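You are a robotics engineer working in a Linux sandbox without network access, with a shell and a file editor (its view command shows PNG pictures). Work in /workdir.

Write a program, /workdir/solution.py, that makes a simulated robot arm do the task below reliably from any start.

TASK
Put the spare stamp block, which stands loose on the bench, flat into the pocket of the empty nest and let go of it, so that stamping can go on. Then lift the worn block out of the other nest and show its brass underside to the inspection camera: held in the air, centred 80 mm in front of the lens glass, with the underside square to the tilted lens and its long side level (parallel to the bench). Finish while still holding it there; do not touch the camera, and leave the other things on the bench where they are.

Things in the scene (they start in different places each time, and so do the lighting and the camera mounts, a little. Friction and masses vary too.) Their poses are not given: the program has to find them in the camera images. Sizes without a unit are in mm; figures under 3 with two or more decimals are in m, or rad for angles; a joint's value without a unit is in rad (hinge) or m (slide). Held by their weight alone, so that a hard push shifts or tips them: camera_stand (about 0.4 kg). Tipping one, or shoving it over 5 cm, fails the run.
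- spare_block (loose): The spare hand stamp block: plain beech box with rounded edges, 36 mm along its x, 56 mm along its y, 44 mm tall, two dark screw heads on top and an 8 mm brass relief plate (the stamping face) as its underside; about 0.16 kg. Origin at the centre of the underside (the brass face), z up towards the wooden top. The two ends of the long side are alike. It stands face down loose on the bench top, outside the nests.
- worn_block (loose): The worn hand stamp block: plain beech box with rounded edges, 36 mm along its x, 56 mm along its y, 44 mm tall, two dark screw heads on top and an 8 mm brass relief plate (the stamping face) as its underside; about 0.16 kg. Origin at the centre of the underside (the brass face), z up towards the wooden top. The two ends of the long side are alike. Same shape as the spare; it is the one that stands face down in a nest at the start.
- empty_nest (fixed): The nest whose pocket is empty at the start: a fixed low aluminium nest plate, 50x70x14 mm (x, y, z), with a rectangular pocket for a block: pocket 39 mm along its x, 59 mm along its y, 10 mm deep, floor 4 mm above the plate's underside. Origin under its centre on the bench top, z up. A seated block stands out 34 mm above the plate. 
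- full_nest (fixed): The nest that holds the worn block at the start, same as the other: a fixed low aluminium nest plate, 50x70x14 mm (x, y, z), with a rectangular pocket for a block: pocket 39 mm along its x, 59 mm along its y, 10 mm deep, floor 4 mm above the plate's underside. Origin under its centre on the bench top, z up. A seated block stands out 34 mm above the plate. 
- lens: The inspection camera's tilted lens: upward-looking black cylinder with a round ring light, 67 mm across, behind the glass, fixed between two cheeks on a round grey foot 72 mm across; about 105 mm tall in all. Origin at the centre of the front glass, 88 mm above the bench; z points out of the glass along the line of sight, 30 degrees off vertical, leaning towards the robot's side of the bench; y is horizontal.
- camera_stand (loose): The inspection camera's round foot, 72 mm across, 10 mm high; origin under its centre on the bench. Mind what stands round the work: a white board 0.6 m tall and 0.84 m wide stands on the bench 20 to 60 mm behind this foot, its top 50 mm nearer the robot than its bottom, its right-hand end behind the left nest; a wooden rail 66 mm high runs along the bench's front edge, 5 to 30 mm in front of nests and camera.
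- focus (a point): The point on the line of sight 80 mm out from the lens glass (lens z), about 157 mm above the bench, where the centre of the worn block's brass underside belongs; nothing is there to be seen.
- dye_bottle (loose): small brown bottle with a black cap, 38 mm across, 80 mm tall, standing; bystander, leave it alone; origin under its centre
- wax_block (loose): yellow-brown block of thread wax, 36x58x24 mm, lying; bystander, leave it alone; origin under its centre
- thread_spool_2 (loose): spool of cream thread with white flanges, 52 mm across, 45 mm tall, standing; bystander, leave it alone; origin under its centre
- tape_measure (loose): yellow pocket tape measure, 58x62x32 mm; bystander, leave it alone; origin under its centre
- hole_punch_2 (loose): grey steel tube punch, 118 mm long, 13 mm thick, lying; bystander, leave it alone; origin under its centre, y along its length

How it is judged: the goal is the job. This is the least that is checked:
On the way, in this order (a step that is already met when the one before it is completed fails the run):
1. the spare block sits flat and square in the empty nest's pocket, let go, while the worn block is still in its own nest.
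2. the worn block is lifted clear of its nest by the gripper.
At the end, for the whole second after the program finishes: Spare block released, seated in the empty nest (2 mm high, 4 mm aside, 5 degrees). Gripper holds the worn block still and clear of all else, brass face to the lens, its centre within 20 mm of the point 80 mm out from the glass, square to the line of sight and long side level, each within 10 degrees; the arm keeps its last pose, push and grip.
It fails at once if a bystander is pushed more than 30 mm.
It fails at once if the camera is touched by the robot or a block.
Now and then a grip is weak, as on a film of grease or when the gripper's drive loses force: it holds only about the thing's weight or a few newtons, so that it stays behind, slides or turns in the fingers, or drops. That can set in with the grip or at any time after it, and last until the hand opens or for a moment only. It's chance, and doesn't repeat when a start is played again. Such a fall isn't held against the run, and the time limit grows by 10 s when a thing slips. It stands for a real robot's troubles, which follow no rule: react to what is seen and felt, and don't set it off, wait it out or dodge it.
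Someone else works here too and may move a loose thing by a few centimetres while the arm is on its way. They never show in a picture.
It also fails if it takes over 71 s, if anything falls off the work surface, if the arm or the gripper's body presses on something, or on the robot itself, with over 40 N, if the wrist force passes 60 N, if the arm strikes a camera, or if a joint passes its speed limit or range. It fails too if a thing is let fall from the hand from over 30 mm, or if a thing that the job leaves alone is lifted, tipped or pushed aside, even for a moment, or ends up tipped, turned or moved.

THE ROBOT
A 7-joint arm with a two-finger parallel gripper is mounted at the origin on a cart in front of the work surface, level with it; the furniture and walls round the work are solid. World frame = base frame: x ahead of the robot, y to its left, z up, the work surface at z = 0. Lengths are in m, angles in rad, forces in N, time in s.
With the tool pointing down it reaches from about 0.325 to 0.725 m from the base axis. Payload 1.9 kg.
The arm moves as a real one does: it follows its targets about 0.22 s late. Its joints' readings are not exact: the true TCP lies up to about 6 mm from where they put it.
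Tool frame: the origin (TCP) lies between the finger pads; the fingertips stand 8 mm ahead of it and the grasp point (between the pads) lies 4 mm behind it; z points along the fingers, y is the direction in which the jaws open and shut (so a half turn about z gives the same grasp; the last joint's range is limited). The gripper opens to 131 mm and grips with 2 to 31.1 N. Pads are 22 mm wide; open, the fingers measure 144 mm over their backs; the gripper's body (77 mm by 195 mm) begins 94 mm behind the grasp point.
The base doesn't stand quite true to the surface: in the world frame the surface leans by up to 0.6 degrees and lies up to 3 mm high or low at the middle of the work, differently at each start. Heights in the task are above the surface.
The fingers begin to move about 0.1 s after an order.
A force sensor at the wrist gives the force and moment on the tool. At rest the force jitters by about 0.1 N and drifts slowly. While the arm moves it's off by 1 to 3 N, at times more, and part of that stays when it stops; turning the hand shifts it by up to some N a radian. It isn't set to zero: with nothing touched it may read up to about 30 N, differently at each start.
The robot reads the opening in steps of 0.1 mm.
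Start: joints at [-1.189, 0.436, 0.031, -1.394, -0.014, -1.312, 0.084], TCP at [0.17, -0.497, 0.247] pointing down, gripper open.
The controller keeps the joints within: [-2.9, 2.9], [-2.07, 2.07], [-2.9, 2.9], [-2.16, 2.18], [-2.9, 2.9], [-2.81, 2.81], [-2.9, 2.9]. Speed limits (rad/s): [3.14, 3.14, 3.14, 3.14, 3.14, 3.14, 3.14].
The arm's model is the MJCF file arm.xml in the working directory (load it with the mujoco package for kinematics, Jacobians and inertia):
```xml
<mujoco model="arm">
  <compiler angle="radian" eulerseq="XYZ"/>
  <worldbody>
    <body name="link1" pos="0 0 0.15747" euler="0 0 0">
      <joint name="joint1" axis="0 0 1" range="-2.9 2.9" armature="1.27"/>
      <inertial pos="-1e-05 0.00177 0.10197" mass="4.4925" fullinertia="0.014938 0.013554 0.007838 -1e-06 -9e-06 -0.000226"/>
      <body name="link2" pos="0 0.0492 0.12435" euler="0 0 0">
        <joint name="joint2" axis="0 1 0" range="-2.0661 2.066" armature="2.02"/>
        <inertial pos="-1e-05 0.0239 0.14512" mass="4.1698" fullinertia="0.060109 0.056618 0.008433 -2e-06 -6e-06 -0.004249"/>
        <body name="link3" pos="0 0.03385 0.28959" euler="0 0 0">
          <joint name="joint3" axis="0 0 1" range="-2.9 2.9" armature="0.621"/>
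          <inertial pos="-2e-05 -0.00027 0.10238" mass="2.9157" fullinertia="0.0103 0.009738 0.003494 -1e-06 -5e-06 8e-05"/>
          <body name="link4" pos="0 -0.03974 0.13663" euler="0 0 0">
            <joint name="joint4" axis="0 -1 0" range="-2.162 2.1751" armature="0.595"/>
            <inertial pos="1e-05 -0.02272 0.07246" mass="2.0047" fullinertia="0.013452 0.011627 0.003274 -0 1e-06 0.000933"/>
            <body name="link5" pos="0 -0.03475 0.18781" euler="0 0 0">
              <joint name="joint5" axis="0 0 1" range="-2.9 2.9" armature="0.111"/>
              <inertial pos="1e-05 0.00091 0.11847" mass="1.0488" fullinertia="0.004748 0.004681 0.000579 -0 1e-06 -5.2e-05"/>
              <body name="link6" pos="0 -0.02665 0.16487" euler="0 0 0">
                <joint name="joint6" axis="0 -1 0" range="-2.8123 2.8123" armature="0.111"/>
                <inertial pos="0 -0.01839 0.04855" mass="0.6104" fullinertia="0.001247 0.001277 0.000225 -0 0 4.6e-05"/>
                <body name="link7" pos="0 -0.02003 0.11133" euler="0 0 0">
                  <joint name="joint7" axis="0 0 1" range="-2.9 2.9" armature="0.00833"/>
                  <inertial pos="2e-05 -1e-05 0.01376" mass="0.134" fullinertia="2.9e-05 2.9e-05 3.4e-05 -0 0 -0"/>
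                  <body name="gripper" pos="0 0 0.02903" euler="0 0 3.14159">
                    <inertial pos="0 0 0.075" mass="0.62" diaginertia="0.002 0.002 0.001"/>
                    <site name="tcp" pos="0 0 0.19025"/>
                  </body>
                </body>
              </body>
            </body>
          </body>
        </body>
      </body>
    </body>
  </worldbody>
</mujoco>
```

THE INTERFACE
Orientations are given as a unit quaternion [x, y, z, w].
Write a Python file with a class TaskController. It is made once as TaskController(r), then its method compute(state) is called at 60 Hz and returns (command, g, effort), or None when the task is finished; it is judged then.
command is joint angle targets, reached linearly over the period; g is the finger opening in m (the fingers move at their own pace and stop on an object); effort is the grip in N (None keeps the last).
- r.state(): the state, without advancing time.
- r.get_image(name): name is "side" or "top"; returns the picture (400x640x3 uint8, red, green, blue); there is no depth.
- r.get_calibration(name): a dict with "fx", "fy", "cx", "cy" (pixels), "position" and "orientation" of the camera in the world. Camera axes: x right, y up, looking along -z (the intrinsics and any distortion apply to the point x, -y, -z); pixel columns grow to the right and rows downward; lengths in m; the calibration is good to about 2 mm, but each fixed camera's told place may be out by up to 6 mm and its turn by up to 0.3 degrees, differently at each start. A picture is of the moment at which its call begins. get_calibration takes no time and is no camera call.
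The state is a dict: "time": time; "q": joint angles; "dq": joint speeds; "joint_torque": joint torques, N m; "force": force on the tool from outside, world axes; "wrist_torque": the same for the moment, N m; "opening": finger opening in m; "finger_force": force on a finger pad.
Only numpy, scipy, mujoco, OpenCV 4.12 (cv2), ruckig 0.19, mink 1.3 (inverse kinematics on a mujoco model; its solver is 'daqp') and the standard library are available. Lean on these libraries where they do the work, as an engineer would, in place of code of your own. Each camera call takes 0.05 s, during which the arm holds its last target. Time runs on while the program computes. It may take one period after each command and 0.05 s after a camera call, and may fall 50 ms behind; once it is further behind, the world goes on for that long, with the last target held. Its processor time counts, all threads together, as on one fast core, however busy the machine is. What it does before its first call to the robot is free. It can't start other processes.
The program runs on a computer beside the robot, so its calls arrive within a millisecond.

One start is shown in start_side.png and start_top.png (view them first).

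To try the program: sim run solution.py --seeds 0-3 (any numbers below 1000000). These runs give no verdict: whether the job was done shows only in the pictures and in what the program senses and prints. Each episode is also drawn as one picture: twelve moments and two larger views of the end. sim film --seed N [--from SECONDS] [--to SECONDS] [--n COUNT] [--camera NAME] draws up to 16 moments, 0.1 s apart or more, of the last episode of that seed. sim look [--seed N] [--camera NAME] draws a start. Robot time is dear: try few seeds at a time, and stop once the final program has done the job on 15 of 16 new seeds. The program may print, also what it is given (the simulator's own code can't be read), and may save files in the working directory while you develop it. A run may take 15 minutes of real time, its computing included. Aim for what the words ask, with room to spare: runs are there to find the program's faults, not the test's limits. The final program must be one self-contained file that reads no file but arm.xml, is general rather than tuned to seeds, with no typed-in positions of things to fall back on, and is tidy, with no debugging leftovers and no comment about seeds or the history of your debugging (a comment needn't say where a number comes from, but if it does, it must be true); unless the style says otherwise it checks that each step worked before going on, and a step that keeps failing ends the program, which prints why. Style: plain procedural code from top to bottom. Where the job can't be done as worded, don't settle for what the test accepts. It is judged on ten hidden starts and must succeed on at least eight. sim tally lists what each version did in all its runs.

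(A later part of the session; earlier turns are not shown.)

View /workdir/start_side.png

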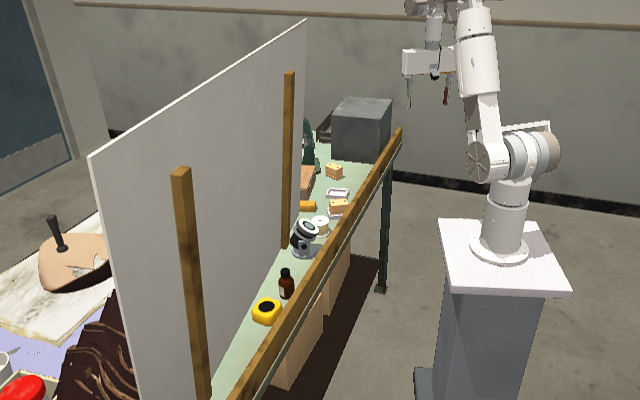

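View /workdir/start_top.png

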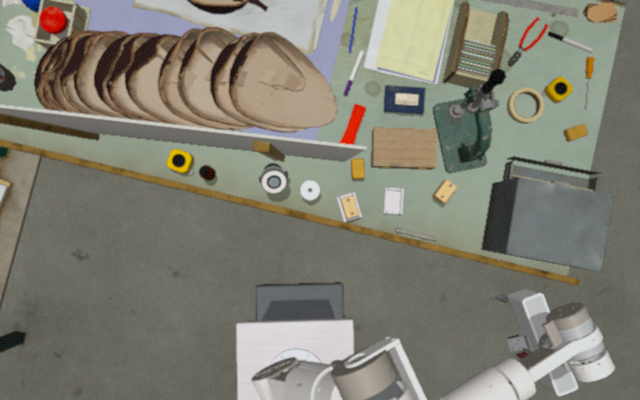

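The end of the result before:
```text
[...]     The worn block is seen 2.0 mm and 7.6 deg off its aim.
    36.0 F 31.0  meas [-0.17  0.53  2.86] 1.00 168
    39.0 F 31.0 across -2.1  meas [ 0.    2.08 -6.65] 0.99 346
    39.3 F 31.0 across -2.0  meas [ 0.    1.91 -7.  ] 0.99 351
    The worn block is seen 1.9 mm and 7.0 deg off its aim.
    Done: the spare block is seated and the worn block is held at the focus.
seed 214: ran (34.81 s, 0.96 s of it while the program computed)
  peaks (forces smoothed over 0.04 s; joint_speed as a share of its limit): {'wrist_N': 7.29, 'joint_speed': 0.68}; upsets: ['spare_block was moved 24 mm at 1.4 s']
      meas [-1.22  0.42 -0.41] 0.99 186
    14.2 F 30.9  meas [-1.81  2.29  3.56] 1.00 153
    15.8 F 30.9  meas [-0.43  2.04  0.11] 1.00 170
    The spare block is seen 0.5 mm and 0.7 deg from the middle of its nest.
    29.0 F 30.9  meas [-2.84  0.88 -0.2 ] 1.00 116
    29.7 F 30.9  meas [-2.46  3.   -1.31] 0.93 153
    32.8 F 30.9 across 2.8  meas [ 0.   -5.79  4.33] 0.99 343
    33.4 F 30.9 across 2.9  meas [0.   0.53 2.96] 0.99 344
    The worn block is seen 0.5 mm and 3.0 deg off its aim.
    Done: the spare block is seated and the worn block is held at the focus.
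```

```bash
cd /workdir && sim run solution.py --seeds 300-307 | grep -v -E "drawn|printed"
```

```bash
cd /workdir && cat solution.py
```

```text
seed 300: ran (34.79 s, 0.88 s of it while the program computed)
  peaks (forces smoothed over 0.04 s; joint_speed as a share of its limit): {'wrist_N': 7.65, 'joint_speed': 0.58}; upsets: ['spare_block was moved 15 mm at 9.4 s']
    The spare block is seen 0.2 mm and 0.1 deg from the middle of its nest.
    The worn block is seen 1.3 mm and 3.1 deg off its aim.
    Done: the spare block is seated and the worn block is held at the focus.
seed 301: ran (34.04 s, 0.72 s of it while the program computed)
  peaks (forces smoothed over 0.04 s; joint_speed as a share of its limit): {'wrist_N': 7.87, 'joint_speed': 0.67}; upsets: ['spare_block was moved 23 mm at 1.4 s']
    The spare block is seen 1.7 mm and 0.1 deg from the middle of its nest.
    The worn block is seen 0.5 mm and 6.2 deg off its aim.
    Done: the spare block is seated and the worn block is held at the focus.
seed 302: ran (34.46 s, 0.92 s of it while the program computed)
  peaks (forces smoothed over 0.04 s; joint_speed as a share of its limit): {'wrist_N': 7.45, 'joint_speed': 0.43}; upsets: ['spare_block was moved 35 mm at 1.4 s']
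    The spare block is seen 0.6 mm and 0.0 deg from the middle of its nest.
    The worn block is seen 2.0 mm and 3.6 deg off its aim.
    Done: the spare block is seated and the worn block is held at the focus.
seed 303: ran (35.08 s, 0.82 s of it while the program computed)
  peaks (forces smoothed over 0.04 s; joint_speed as a share of its limit): {'wrist_N': 7.88, 'joint_speed': 0.48}
    The spare block is seen 0.5 mm and 0.1 deg from the middle of its nest.
    The worn block is seen 1.9 mm and 0.4 deg off its aim.
    Done: the spare block is seated and the worn block is held at the focus.
seed 304: ran (35.5 s, 0.82 s of it while the program computed)
  peaks (forces smoothed over 0.04 s; joint_speed as a share of its limit): {'wrist_N': 7.89, 'joint_speed': 0.4}
    The spare block is seen 0.5 mm and 0.1 deg from the middle of its nest.
    The worn block is seen 0.3 mm and 2.4 deg off its aim.
    Done: the spare block is seated and the worn block is held at the focus.
seed 305: ran (34.72 s, 0.78 s of it while the program computed)
  peaks (forces smoothed over 0.04 s; joint_speed as a share of its limit): {'wrist_N': 6.6, 'joint_speed': 0.51}; upsets: ['spare_block was moved 32 mm at 1.3 s']
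    The spare block is seen 0.2 mm and 0.4 deg from the middle of its nest.
    The worn block is seen 0.1 mm and 1.0 deg off its aim.
    Done: the spare block is seated and the worn block is held at the focus.
seed 306: ran (34.95 s, 0.93 s of it while the program computed)
  peaks (forces smoothed over 0.04 s; joint_speed as a share of its limit): {'wrist_N': 8.34, 'joint_speed': 0.42}; upsets: ['spare_block was moved 31 mm at 1.3 s']
    The spare block is seen 1.4 mm and 0.1 deg from the middle of its nest.
    The worn block is seen 0.1 mm and 2.5 deg off its aim.
    Done: the spare block is seated and the worn block is held at the focus.
seed 307: ran (1.9 s, 0.4 s of it while the program computed)
  peaks (forces smoothed over 0.04 s; joint_speed as a share of its limit): {'wrist_N': 0.03, 'joint_speed': 0.0}
    Giving up: the lens cannot be found.
8 run
```

```text
"""Seat the spare stamp block in the empty nest, then show the worn one to the lens.

The top camera finds the things.  The fingertips then feel out the empty pocket,
which ties that camera to the arm.  The side camera watches how a block sits in
the fingers.  Every function that moves the arm is a generator that yields once
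per control period, so do_job() reads from top to bottom.
"""
import collections
import itertools
from types import SimpleNamespace

import cv2
import mink
import mujoco
import numpy as np
import ruckig
from scipy.optimize import least_squares
from scipy.spatial.transform import Rotation

cv2.setNumThreads(1)

# Sizes (m).  A block's or nest's frame has x across, y along and z up.
BLOCK = np.array([0.036, 0.056, 0.044])
NEST = np.array([0.050, 0.070, 0.014])
POCKET = np.array([0.039, 0.059, 0.010])
POCKET_FLOOR = 0.004
SCREW_Y, SCREW_RADIUS = 0.018, 0.0035
LENS_HEIGHT, LENS_TILT, FOCUS = 0.088, np.radians(30), 0.080
HOUSING_RADIUS, RING_RADIUS, BARREL_RADIUS, GLASS_RADIUS = 0.0335, 0.032, 0.0185, 0.0145
FINGER_TIP, FINGER_WIDTH, FINGER_THICKNESS = 0.008, 0.022, 0.0065
BODY = np.array([0.195, 0.077])     # of the gripper, along and across the jaws
REACH = (0.325, 0.725)
PLAN_STEP = 0.002
PLAN_X, PLAN_Y = np.mgrid[0.25:0.75:PLAN_STEP, -0.65:0.65:PLAN_STEP]    # the ground ahead of the robot
X, Y, Z = np.eye(3)


class Trouble(Exception):
    """A step went wrong; it may be worth another try."""


# ---------------------------------------------------------------- geometry

def pose(xyz=(0, 0, 0), yaw=0.0, pitch=0.0, roll=0.0):
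    """4x4 pose: yaw about z, then pitch about the new x, then roll about the new y."""
    T = np.eye(4)
    T[:3, :3] = Rotation.from_euler("ZXY", [yaw, pitch, roll]).as_matrix()
    T[:3, 3] = xyz
    return T


def apply(T, points):
    return np.asarray(points) @ T[:3, :3].T + T[:3, 3]


def outward_yaw(yaw):
    """Of the two alike headings of a long side, the one whose y points away from the robot."""
    return yaw % np.pi - np.pi


def rectangle(size, z):
    return np.array([[1, 1, 0], [-1, 1, 0], [-1, -1, 0], [1, -1, 0]]) * size / 2 + z * Z


def box(size):
    return np.vstack([rectangle(size, 0), rectangle(size, size[2])])


def disc(radius, centre=(0, 0, 0), corners=20):
    a = np.linspace(0, 2 * np.pi, corners, endpoint=False)
    return np.c_[np.cos(a), np.sin(a), 0 * a] * radius + centre


# ------------------------------------------------------------------ vision

def take_picture(r, name, frames=1):
    """A picture (the mean of some frames) together with its calibration."""
    image = np.mean([r.get_image(name) for _ in range(frames)], axis=0, dtype=np.float32)
    cal = r.get_calibration(name)
    return SimpleNamespace(image=image, centre=np.array([cal["cx"], cal["cy"]]),
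                           focal=np.array([cal["fx"], -cal["fy"]]),
                           position=np.array(cal["position"]),
                           axes=Rotation.from_quat(cal["orientation"]).as_matrix())


def project(view, points):
    p = (points - view.position) @ view.axes
    return view.centre + view.focal * p[..., :2] / -p[..., 2:]


def plan_point(cell):
    """World x, y of a (column, row) of the plan view."""
    return np.array([PLAN_X[cell[1], cell[0]], PLAN_Y[cell[1], cell[0]]])


def distance_from(point):
    """Level distance of each cell of the plan view from a point."""
    return np.hypot(PLAN_X - point[0], PLAN_Y - point[1])


def plan_view(view, height):
    """The top picture on a level grid, in units of the bench's colour, and the cells in reach."""
    pixel = project(view, np.dstack([PLAN_X, PLAN_Y, np.full_like(PLAN_X, height)])).astype(np.float32)
    plan = cv2.remap(view.image, pixel[..., 0], pixel[..., 1], cv2.INTER_LINEAR)
    radius = distance_from((0, 0))
    in_reach = (radius > REACH[0]) & (radius < REACH[1])
    red, green, blue = cv2.split(plan)
    greenness = (2 * green - red - blue) * (in_reach & (green > 0.95 * red))
    bench = greenness >= 0.7 * np.percentile(greenness[in_reach], 95)
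    return (plan + 1) / np.median(plan[bench][::5], axis=0), in_reach


def warmth(colour):
    """About 0 for bench and metal, 0.2 for beech, over 0.4 for wax and the rail."""
    return (colour[..., 0] - colour[..., 2]) / (colour[..., 0] + colour[..., 2])


def is_metal(plan):
    red, green, blue = cv2.split(plan)
    return ((red + blue - 2 * green) / (red + blue + 2 * green) > 0.025) & (warmth(plan) < 0.08)


def find_rectangles(mask, in_reach, size):
    """(x, y, yaw) of the places in reach where the mask is a rectangle of this size, best first."""
    x, y = np.mgrid[-24:25, -24:25] * PLAN_STEP
    yaws = np.linspace(-np.pi, 0, 15, endpoint=False)
    scores = []
    for yaw in yaws:
        outside = np.maximum(np.abs(x * np.cos(yaw) + y * np.sin(yaw)) - size[0] / 2,
                             np.abs(y * np.cos(yaw) - x * np.sin(yaw)) - size[1] / 2)
        core, border = outside < -0.001, (outside > 0.002) & (outside < 0.010)
        scores.append(cv2.filter2D(mask.astype(np.float32), -1, core / core.sum() - border / border.sum()))
    score = np.max(scores, axis=0) * in_reach
    found = []
    while len(found) < 5:
        _, best, _, cell = cv2.minMaxLoc(score)
        if best < 0.65:
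            break
        found.append(np.r_[plan_point(cell), yaws[np.argmax([s[cell[::-1]] for s in scores])]])
        cv2.circle(score, cell, 18, 0, -1)
    return found


def pixels_around(view, points, margin):
    """Coordinates and colours of the pixels within a margin of the outline of some points."""
    outline = cv2.convexHull(np.round(project(view, points)).astype(np.int32))
    mask = np.zeros(view.image.shape[:2], np.uint8)
    cv2.fillConvexPoly(mask, outline, 1)
    cv2.polylines(mask, [outline], True, 1, 2 * margin)
    rows, columns = np.nonzero(mask)
    return np.c_[columns, rows], view.image[rows, columns]


def colours_at(image, pixels):
    return image[pixels[:, 1], pixels[:, 0]]


def coverage(view, points, pixels, blur=0.9):
    """How much of each pixel the convex hull of some points covers."""
    corners = project(view, points)
    corners = corners[cv2.convexHull(corners.astype(np.float32), returnPoints=False)[:, 0]]
    edges = np.roll(corners, -1, axis=0) - corners
    normals = edges[:, ::-1] * [-1, 1] / np.linalg.norm(edges, axis=1, keepdims=True)
    depth = (pixels @ normals.T - (corners * normals).sum(axis=1)).min(axis=1)
    return 0.5 + 0.5 * np.tanh(depth / blur)


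def full_colour(colours):
    return colours


def dimmed(colours):
    """Colours with their grey part scaled down, so that shadows count for little."""
    return colours - 0.75 * colours.mean(axis=1, keepdims=True)


def hue_only(colours):
    """Colours without their brightness, so that shadows do not count at all."""
    grey = colours.mean(axis=1, keepdims=True)
    return 200 * (colours - grey) / (grey + 10)


def paint_error(view, shapes, pixels, colours):
    """What is left of the colours when a stack of convex shapes, rearmost first, is painted in."""
    layers = np.ones((len(pixels), 1))
    for shape in shapes:
        alpha = coverage(view, shape, pixels)[:, None]
        layers = np.hstack([layers * (1 - alpha), alpha])
    paint = np.linalg.solve(layers.T @ layers + 1e-3 * np.eye(layers.shape[1]), layers.T @ colours)
    return (layers @ paint - colours).ravel()


def minimise(residual, guess, scale, outlier):
    """Robust least squares in steps of about `scale`; returns the parameters and the residual."""
    fit = least_squares(lambda s: residual(guess + (s - 10) * scale), np.full(len(guess), 10.0),
                        diff_step=1e-3, loss="soft_l1", f_scale=outlier, xtol=1e-3, ftol=1e-4, max_nfev=15)
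    return guess + (fit.x - 10) * scale, fit.fun


def fit_shapes(view, shapes_at, guess, scale, margin, tone, max_warmth=1.0):
    """Parameters that lay shapes over their picture, and the share of it left unexplained."""
    pixels, colours = pixels_around(view, np.vstack(shapes_at(guess)), margin)
    plain = warmth(colours + 1) < max_warmth
    pixels, colours = pixels[plain], tone(colours[plain])
    p, error = minimise(lambda p: paint_error(view, shapes_at(p), pixels, colours), guess, scale, 5.0)
    return p, np.mean(error ** 2) / colours.var(axis=0).mean()


def nest_shapes(T):
    return [apply(T, box(NEST)), apply(T, rectangle(NEST, NEST[2]))]


def block_shapes(T):
    screws = [disc(SCREW_RADIUS, (0, y, BLOCK[2]), 8) for y in (SCREW_Y, -SCREW_Y)]
    return [apply(T, shape) for shape in [box(BLOCK), rectangle(BLOCK, BLOCK[2]), *screws]]


def fit_level_thing(top, shapes, guess, height, tone, max_warmth):
    """Pose of a level thing whose origin is at this height, and the fit's unexplained share."""
    p, misfit = fit_shapes(top, lambda p: shapes(pose((p[0], p[1], height), p[2])),
                           guess, np.array([0.001, 0.001, 0.03]), 3, tone, max_warmth)
    return pose((p[0], p[1], height), outward_yaw(p[2])), misfit


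def find_empty_nest(top):
    plan, in_reach = plan_view(top, NEST[2])
    for guess in find_rectangles(is_metal(plan) & (plan.max(axis=2) > 0.6), in_reach, NEST):
        T, misfit = fit_level_thing(top, nest_shapes, guess, 0.0, hue_only, 0.16)
        if misfit < 0.6:
            return T
    raise Trouble("the empty nest cannot be found")


def shows_screws(top, block):
    """Whether the screw heads are darker than the wood round them, as on an upright block."""
    def red(points):
        pixel = project(top, apply(block, points)).astype(np.float32)[None]
        return np.median(cv2.remap(top.image, pixel[..., 0], pixel[..., 1], cv2.INTER_LINEAR)[..., 0])

    heads = [(0, y, BLOCK[2]) for y in (SCREW_Y, -SCREW_Y)]
    return np.mean([red(disc(0.001, head)) / red(disc(0.007, head)) for head in heads]) < 0.88


def find_blocks(top):
    """Each upright block in sight, with its pose and whether it stands in a nest."""
    plan, in_reach = plan_view(top, BLOCK[2])
    beech = (warmth(plan) > 0.09) & (warmth(plan) < 0.38)
    metal = is_metal(plan) & (plan.max(axis=2) > 0.6)
    blocks = []
    for guess in find_rectangles(beech, in_reach, BLOCK):
        nested = metal[distance_from(guess) < 0.042].sum() * PLAN_STEP ** 2 > 7e-4
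        if nested:
            T, misfit = fit_level_thing(
                top, lambda T: nest_shapes(T @ pose(-POCKET_FLOOR * Z))[:1] + block_shapes(T),
                guess, POCKET_FLOOR, dimmed, 0.45)
        else:
            T, misfit = fit_level_thing(top, block_shapes, guess, 0.0, dimmed, 0.45)
        if misfit < 0.6 and shows_screws(top, T):
            blocks.append(SimpleNamespace(pose=T, nested=nested))
    return blocks


def lens_pose(x, y, azimuth):
    """The lens frame; at azimuth 0 it leans along the world's -x."""
    return pose((x, y, LENS_HEIGHT), azimuth, roll=-LENS_TILT)


def lens_shapes(p):
    housing = np.vstack([disc(HOUSING_RADIUS, -0.003 * Z), disc(HOUSING_RADIUS, -0.016 * Z)])
    ring = np.vstack([disc(RING_RADIUS, -0.001 * Z), disc(RING_RADIUS, -0.003 * Z)])
    return [apply(lens_pose(*p), s) for s in (housing, ring, disc(BARREL_RADIUS), disc(GLASS_RADIUS))]


def altered(view, **changes):
    return SimpleNamespace(**{**vars(view), **changes})


def shifted(view, shift):
    """The view with its camera moved sideways and up."""
    return altered(view, position=view.position + view.axes[:, :2] @ shift)


def register(side, shapes, spread, tone):
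    """The side view, its camera shifted by up to about `spread` to lay these shapes over their picture."""
    pixels, colours = pixels_around(side, np.vstack(shapes), 4)
    colours = tone(colours)
    grid = np.array(list(itertools.product(np.arange(-spread, spread + 0.001, 0.006), repeat=2)))
    guess = min(grid, key=lambda g: np.square(paint_error(shifted(side, g), shapes, pixels, colours)).sum())
    shift, _ = fit_shapes(side, lambda shift: [s - side.axes[:, :2] @ shift for s in shapes],
                          guess, np.full(2, 0.003), 2, tone)
    return shifted(side, shift)


def find_lens(top, side, near=None):
    """The lens's pose, and the side view brought to agree with the top one there."""
    plan, in_reach = plan_view(top, LENS_HEIGHT)
    if near is not None:
        in_reach &= distance_from(near) < 0.1
    row, column = np.mgrid[-18:19, -18:19] * PLAN_STEP
    radius = np.hypot(row / np.cos(LENS_TILT), column)
    template = np.select([radius < GLASS_RADIUS, radius < BARREL_RADIUS, radius < RING_RADIUS],
                         [0.6, 0.1, 1.0], 0.5).astype(np.float32)
    score = cv2.matchTemplate(plan.min(axis=2).astype(np.float32),
                              cv2.GaussianBlur(template, (0, 0), 1), cv2.TM_CCOEFF_NORMED)
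    _, best, _, cell = cv2.minMaxLoc(np.pad(score, 18) * in_reach)
    if best < 0.6:
        raise Trouble("the lens cannot be found")
    scale = np.array([0.001, 0.001, 0.05])
    above = np.r_[plan_point(cell), 0.0]
    for _ in range(2):
        above, _ = fit_shapes(top, lens_shapes, above, scale, 1, full_colour)
    side = register(side, lens_shapes(above), 0.006, full_colour)
    aside, _ = fit_shapes(side, lens_shapes, above, scale, 1, full_colour)
    azimuth = (above[2] + aside[2]) / 2 if abs(above[2] - aside[2]) < 0.15 else above[2]
    return lens_pose(above[0], above[1], azimuth), side


def lens_unmoved(before, image, lens):
    """Whether the lens's face looks in this side picture as it did in the earlier view."""
    pixels, colours = pixels_around(before, apply(lens, disc(RING_RADIUS)), 1)
    return np.corrcoef(colours.sum(axis=1), colours_at(image, pixels).sum(axis=1))[0, 1] > 0.7


def dark_obstacles(top):
    """World x, y of the foot of dark things, such as the drawer box and the press."""
    plan = cv2.blur(plan_view(top, 0.0)[0], (5, 5))
    not_shadow = is_metal(plan) | (warmth(plan) < -0.07)
    dark = plan.max(axis=2) < np.where(not_shadow, 0.66, 0.45)
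    rows, columns = np.nonzero(cv2.morphologyEx(dark.astype(np.uint8), cv2.MORPH_OPEN, np.ones((5, 5))))
    return plan_point((columns, rows)).T


def background_for(side, block, other):
    """The side view with a block painted out, and a note of where the other block stands."""
    pixels, colours = pixels_around(side, apply(block, box(BLOCK)), 2)
    pixels = pixels[warmth(colours + 1) < 0.46]    # the rail stays
    image = side.image.copy()
    image[pixels[:, 1], pixels[:, 0]] = image.mean()
    return altered(side, image=image, other=other)


def grip_pose(grip):
    """A held block's pose in the hand from (along, up, pitch) of its centre relative to the TCP."""
    return pose((0, grip[0], grip[1]), pitch=grip[2]) @ pose(-BLOCK[2] / 2 * Z)


def is_wooden(colours):
    """Beech, brass and the rail, but not the red finger pads."""
    red, green, blue = colours.T
    return (warmth(colours) > 0.13) & (green < red + 3) & (green - blue > 0.33 * (red - blue))


# A block's rounded edges and its inset brass make it look a little smaller than it is.
BLOCK_OUTLINE = box(BLOCK - [0.001, 0.001, 0.0035]) + 0.003 * Z
< truncated lines 355-605 >
...nd everything while the arm is still out of the way."""
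    top, side = take_picture(arm.r, "top", 3), take_picture(arm.r, "side")
    blocks = find_blocks(top)
    spare = next((b.pose for b in blocks if not b.nested), None)
    worn = next((b.pose for b in blocks if b.nested), None)
    if spare is None or worn is None:
        raise Trouble(f"the {'spare' if spare is None else 'worn'} block cannot be found")
    side = register(side, block_shapes(spare)[:2], 0.024, dimmed)
    return SimpleNamespace(nest=find_empty_nest(top), spare=spare, worn=worn, side=side,
                           lens=find_lens(top, side)[0], obstacles=dark_obstacles(top),
                           background=None, free_spot=None, doubted=None)


def feel_out_pocket(arm, nest):
    """Touch the pocket's floor and two walls with the shut fingers; that gives arm.offset."""
    arm.opening = 0.0
    yield from move(arm, nest @ pose(CARRY_HEIGHT * Z, pitch=LEAN), blend=0.04)
    for x in (0.0, 0.012, -0.012):
        yield from move(arm, nest @ pose((x, 0, NEST[2] + FINGER_TIP + 0.011)))
        floor = yield from feel(arm, -0.034 * Z)
        if floor is None:
            raise Trouble("the fingers found no floor in the empty nest")
        z = within(nest, floor)[2]
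        yield from move(arm, nest @ pose((x, 0, z + 0.003)), GENTLE)
        side_wall = yield from feel(arm, 0.028 * nest[:3, 0])
        if side_wall is not None:
            x = within(nest, side_wall)[0] - (POCKET[0] - arm.state["opening"]) / 2 + FINGER_THICKNESS
            yield from move(arm, nest @ pose((x, 0, z + 0.003)), GENTLE)
            end_wall = yield from feel(arm, 0.036 * nest[:3, 1])
            if end_wall is not None:
                y = within(nest, end_wall)[1] - (POCKET[1] - FINGER_WIDTH) / 2
                arm.offset = nest[:3, :3] @ [x, y, z - POCKET_FLOOR - FINGER_TIP]
                restart_path(arm, pose(-arm.offset - 0.001 * nest[:3, 1]) @ arm.target)
                return
        yield from move(arm, pose(0.025 * Z) @ arm.target, GENTLE)
    raise Trouble("the fingers did not find the empty nest's pocket")


def rise(arm):
    """Go straight up to carrying height, leaning back once clear of the things on the bench."""
    x, y, z, yaw = coordinates(arm.target)[:4]
    if z < 0.06:
        yield from move(arm, pose((0.065 - z) * Z) @ arm.target, blend=0.012)
    if z < CARRY_HEIGHT - 0.005:
        yield from move(arm, pose((x, y, CARRY_HEIGHT), yaw, LEAN), blend=0.012)


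def look_for_block(arm, scene, near, other):
    """Draw the hand back from `near`; returns the block that is not at `other`, and all in sight."""
    yield from rise(arm)
    arm.opening = OPEN
    for aside in (0.0, 0.15):
        y = near[1, 3] + aside * np.sign(scene.nest[1, 3] - 0.05 - near[1, 3])
        yield from move(arm, pose((scene.nest[0, 3] - 0.125, np.clip(y, -0.42, -0.15), 0.125), -np.pi / 2))
        yield from settle(arm, 0.01)
        top = take_picture(arm.r, "top", 2)
        blocks = find_blocks(top)
        wanted = [b for b in blocks if np.linalg.norm(within(other, b.pose)) > 0.025]
        if wanted and (len(blocks) > 1 or aside):
            block = min(wanted, key=lambda b: np.linalg.norm(within(near, b.pose)))
            scene.background = background_for(altered(scene.side, image=side_image(arm)), block.pose, other)
            return block, blocks
    raise Trouble("no upright block can be seen where one should be")


def see_grip(arm, background):
    """How the held block sits in the hand, according to the side camera."""
    yield from settle(arm, 0.002)
    hand = hand_pose(arm)
    seen = measure_block(background, side_image(arm), hand, arm.grip, hand, BLOCK[0])
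    if seen is None:
        raise Trouble("the block cannot be seen in the fingers")
    return seen


def check_grip(arm, scene):
    """Look at the held block's long side and allow for a shift.

    A turned block is refused, since tilting the hand to suit it could swing the wrist into the board.
    """
    shift = (yield from see_grip(arm, scene.background)) - GOOD_GRIP
    if np.any(np.abs(shift) > [GRIP_NOISE, GRIP_NOISE, GRIP_USABLE[2]]):
        # Look again from higher up, where the other block is not behind it.
        yield from move(arm, pose(0.045 * Z) @ arm.target, GENTLE)
        shift = (yield from see_grip(arm, scene.background)) - GOOD_GRIP
    if np.any(np.abs(shift) > GRIP_USABLE):
        raise Trouble("the block sits badly in the fingers")
    arm.grip = GOOD_GRIP + shift * (np.abs(shift) > GRIP_NOISE) * [1, 1, 0]


def lower_and_release(arm, spot):
    """From above a spot, lower the held block until it rests there and let go."""
    height = np.clip(within(spot, arm.target)[2], GRIP_HEIGHT + 0.004, HOVER_HEIGHT)
    yield from move(arm, spot @ pose(height * Z), GENTLE)
    yield from feel(arm, (GRIP_HEIGHT - 0.002 - height) * Z, 0.03)
    yield from release(arm)


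def release(arm):
    arm.grip = None
    yield from set_fingers(arm, OPEN)


def stand_off(scene, block):
    """How far to shift a grasp towards the nests so that the gripper's body clears tall things."""
    if block.nested:
        return 0.0
    x, y = ((scene.obstacles - block.pose[:2, 3]) @ block.pose[:2, :2]).T
    in_line = x[(x > 0.05) & (np.abs(y) < BODY[1] / 2 + 0.008)]
    needed = BODY[0] / 2 + 0.015 - in_line.min(initial=1.0)
    # The fingers open wider by twice the shift, and the outer one must stay clear of the nests.
    nests = [within(block.pose, T) for T in (scene.nest, scene.worn)]
    room = min([-p[0] - 0.045 for p in nests if p[0] < 0 and abs(p[1]) < 0.06], default=1.0)
    return max(min(needed, (room - OPEN / 2 - FINGER_THICKNESS) / 2, 0.035), 0.0)


def pick_up(arm, scene, block, maybe_perched):
    """Grasp a block across its width, lift it a little and see that it came along."""
    shift = stand_off(scene, block)
    spot = block.pose @ pose(-shift * X)
    hover = HOVER_HEIGHT + maybe_perched * NEST[2]
    arm.opening = OPEN + 2 * shift
    yield from move(arm, spot @ pose(CARRY_HEIGHT * Z, pitch=LEAN * block.nested), blend=0.015)
    yield from move(arm, spot @ pose(hover * Z))
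    doubted = scene.doubted is not None and np.linalg.norm(within(scene.doubted, block.pose)) < 0.003
    if not block.nested and not doubted:
        yield from settle(arm, 0.002)
        seen = measure_block(scene.background, side_image(arm), block.pose @ pose(GRIP_HEIGHT * Z),
                             GOOD_GRIP, hand_pose(arm), arm.state["opening"])
        if seen is None or np.abs(seen - GOOD_GRIP)[:2].max() > 0.007:
            scene.doubted = block.pose    # if the top camera finds it here again, that settles it
            raise Trouble("the block seems to have been moved")
    if (yield from feel(arm, (GRIP_HEIGHT - hover) * Z, 0.03)) is not None:
        raise Trouble("a finger came down on something")
    while arm.opening > OPEN:
        arm.opening -= 0.1 * PERIOD
        yield from tick(arm)
    yield from set_fingers(arm, 0.0)
    if abs(arm.state["opening"] - BLOCK[0]) > 0.002:
        width = arm.state["opening"]
        yield from set_fingers(arm, OPEN + 2 * shift)
        raise Trouble(f"the fingers closed to {1000 * width:.0f} mm, which is not the block's width")
    arm.grip, arm.weak = GOOD_GRIP, False
    if scene.free_spot is None:
        scene.free_spot = spot
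    try:
        yield from move(arm, spot @ pose(HOVER_HEIGHT * Z), GENTLE)
        if (yield from see_grip(arm, scene.background))[1] < GOOD_GRIP[1] - 0.009:
            raise Trouble("the block slid in the fingers as it was lifted")
    except Trouble:
        if arm.grip is not None:
            restart_path(arm, arm.target)
            yield from lower_and_release(arm, spot)
        raise


def seat(arm, scene):
    """Dip the held block's near end into the pocket, draw it to the wall, level it, set it down."""
    nest = scene.nest

    def hand_at(y, z, pitch):
        return hand_for(arm, nest @ pose((0, y, z), pitch=pitch) @ pose(BLOCK[1] / 2 * Y))

    def near_edge(hand):
        return within(nest, hand @ grip_pose(arm.grip) @ pose(-BLOCK[1] / 2 * Y))

    y = -POCKET[1] / 2 + 0.007
    yield from rise(arm)
    yield from move(arm, hand_at(y, CARRY_HEIGHT - GRIP_HEIGHT - 0.004, LEAN))
    yield from check_grip(arm, scene)
    yield from move(arm, hand_at(y, NEST[2] + 0.010, LEAN))
    contact = yield from feel(arm, -0.026 * Z, 0.013)
    if contact is None or near_edge(contact)[2] > NEST[2] - 0.002:
        raise Trouble("the block's end did not go into the pocket")
    z = near_edge(contact)[2] + 0.0025
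    yield from move(arm, hand_at(y, z, LEAN), GENTLE)
    contact = yield from feel(arm, -0.016 * nest[:3, 1], 0.008)
    if contact is None:
        raise Trouble("the block did not meet the pocket's end wall")
    overhang = 0.0045 * np.tan(LEAN)    # the leaning end meets the rim, about 4.5 mm above its edge
    y = near_edge(contact)[1] - overhang + (POCKET[1] - BLOCK[1]) / 2
    yield from move(arm, hand_at(y + overhang / 2, z, LEAN), GENTLE)
    yield from move(arm, hand_at(y, z, 0.0), 0.045)
    contact = yield from feel(arm, -0.014 * Z, 0.008)
    if contact is None or near_edge(contact)[2] > min(z - 0.001, NEST[2] - 0.004):
        raise Trouble("the block did not come down on the pocket's floor")
    yield from release(arm)


def check_seated(blocks, nest):
    x, y, _, yaw = min((coordinates(np.linalg.inv(nest) @ b.pose)[:4] for b in blocks),
                       key=lambda c: np.hypot(c[0], c[1]))
    aside, askew = 1000 * np.hypot(x, y), np.degrees(np.arcsin(abs(np.sin(yaw))))
    if aside > 3.5 or askew > 4.5:
        raise Trouble("the spare block does not sit square in the nest")
    print(f"The spare block is seen {aside:.1f} mm and {askew:.1f} deg from the middle of its nest.")


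def hold_at(arm, focus, background):
    """Bring the held block to a pose, making up for any slide in the fingers, and see that it stays.

    Returns by how much it looks turned.
    """
    last_seen = None
    for _ in range(4):
        yield from move(arm, hand_for(arm, focus), 0.2)
        yield from wait(arm, 0.25)
        seen = yield from see_grip(arm, background)
        if abs(seen[1] - GOOD_GRIP[1]) > GRIP_USABLE[1]:
            raise Trouble("the block has slid too far in the fingers")
        if abs(seen[1] - arm.grip[1]) > 0.004:
            arm.grip = np.array([arm.grip[0], seen[1], 0.0])
        elif last_seen is not None and abs(seen[1] - last_seen[1]) < 0.0015:
            error = within(focus, hand_pose(arm) @ grip_pose(arm.grip))
            if np.linalg.norm(error) > 0.005:
                raise Trouble("the arm cannot reach the focus")
            print(f"The worn block is seen {1000 * abs(seen[1] - arm.grip[1]):.1f} mm "
                  f"and {np.degrees(abs(seen[2])):.1f} deg off its aim.")
            return seen[2]
        last_seen = seen
    raise Trouble("the block keeps sliding in the fingers")


def show(arm, scene):
    """Find the lens afresh and hold the block's underside at its focus.

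    If the block then looks turned or the lens moved, go back to where both are seen better.
    """
    yield from rise(arm)
    ready = pose(arm.path.target_position[:3], *arm.path.target_position[3:])
    false_turn = 0.0
    for attempt in range(TRIES):
        yield from move(arm, ready, 0.2)
        yield from check_grip(arm, scene)
        top, side = take_picture(arm.r, "top"), altered(scene.side, image=side_image(arm))
        lens, side = find_lens(top, side, scene.lens[:2, 3])
        confirmed = attempt > 0 and np.linalg.norm(within(scene.lens, lens)) < 0.004
        scene.lens = lens
        # Of the two alike half turns, take the one that keeps the last joint off its stop.
        focus = lens @ pose(FOCUS * Z, np.pi * (coordinates(lens)[3] > -0.02))
        turn = yield from hold_at(arm, focus, altered(scene.background, position=side.position))
        square = min(abs(turn), abs(turn - false_turn)) < GRIP_USABLE[2]
        if square and (confirmed or lens_unmoved(side, side_image(arm), lens)):
            return
        false_turn = turn    # it only counts if check_grip finds the block straight
    raise Trouble("the block and the lens cannot be seen to be in line")


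def recover(arm, scene, trouble):
    """After trouble, get the hand empty; returns where the hand then is, which is near the block."""
    print(f"{arm.state['time']:.1f} s: {trouble}")
    for _ in range(TRIES):
        if arm.grip is None:
            return arm.target
        try:
            if arm.weak and np.linalg.norm(within(scene.nest, arm.target)) < HOVER_HEIGHT:
                # At the pocket and too weakly held to be carried off: leave it there.
                yield from lower_and_release(arm, scene.nest @ pose(POCKET_FLOOR * Z))
            else:
                yield from rise(arm)
                yield from move(arm, scene.free_spot @ pose(CARRY_HEIGHT * Z), 0.25, blend=0.005)
                yield from lower_and_release(arm, scene.free_spot)
        except Trouble as more_trouble:
            print(f"{arm.state['time']:.1f} s: {more_trouble}")
    raise Trouble("the block cannot be set down")


def do_job(arm):
    scene = survey(arm)
    yield from feel_out_pocket(arm, scene.nest)

    near = scene.spare
    for attempt in range(TRIES):
        try:
            spare, _ = yield from look_for_block(arm, scene, near, scene.worn)
            yield from pick_up(arm, scene, spare, attempt > 0 and spare.nested)
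            yield from seat(arm, scene)
            worn, blocks = yield from look_for_block(arm, scene, scene.worn, scene.nest)
            check_seated(blocks, scene.nest)
            break
        except Trouble as trouble:
            near = yield from recover(arm, scene, trouble)
    else:
        raise Trouble(f"the spare block was not seated in {TRIES} tries")

    for attempt in range(TRIES):
        try:
            if attempt > 0:
                worn, _ = yield from look_for_block(arm, scene, near, scene.nest)
            yield from pick_up(arm, scene, worn, attempt > 0 and worn.nested)
            yield from show(arm, scene)
            break
        except Trouble as trouble:
            near = yield from recover(arm, scene, trouble)
    else:
        raise Trouble(f"the worn block was not shown in {TRIES} tries")
    print("Done: the spare block is seated and the worn block is held at the focus.")


class TaskController:
    def __init__(self, r):
        self.arm = make_arm(r)
        self.job = do_job(self.arm)

    def compute(self, state):
        self.arm.state = state
        self.arm.forces.append(state["force"])
        self.arm.moments.append(state["wrist_torque"])
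        try:
            next(self.job)
            return self.arm.q, self.arm.opening, FULL_GRIP
        except Trouble as trouble:
            print(f"Giving up: {trouble}.")
        except StopIteration:
            pass
        return None
```

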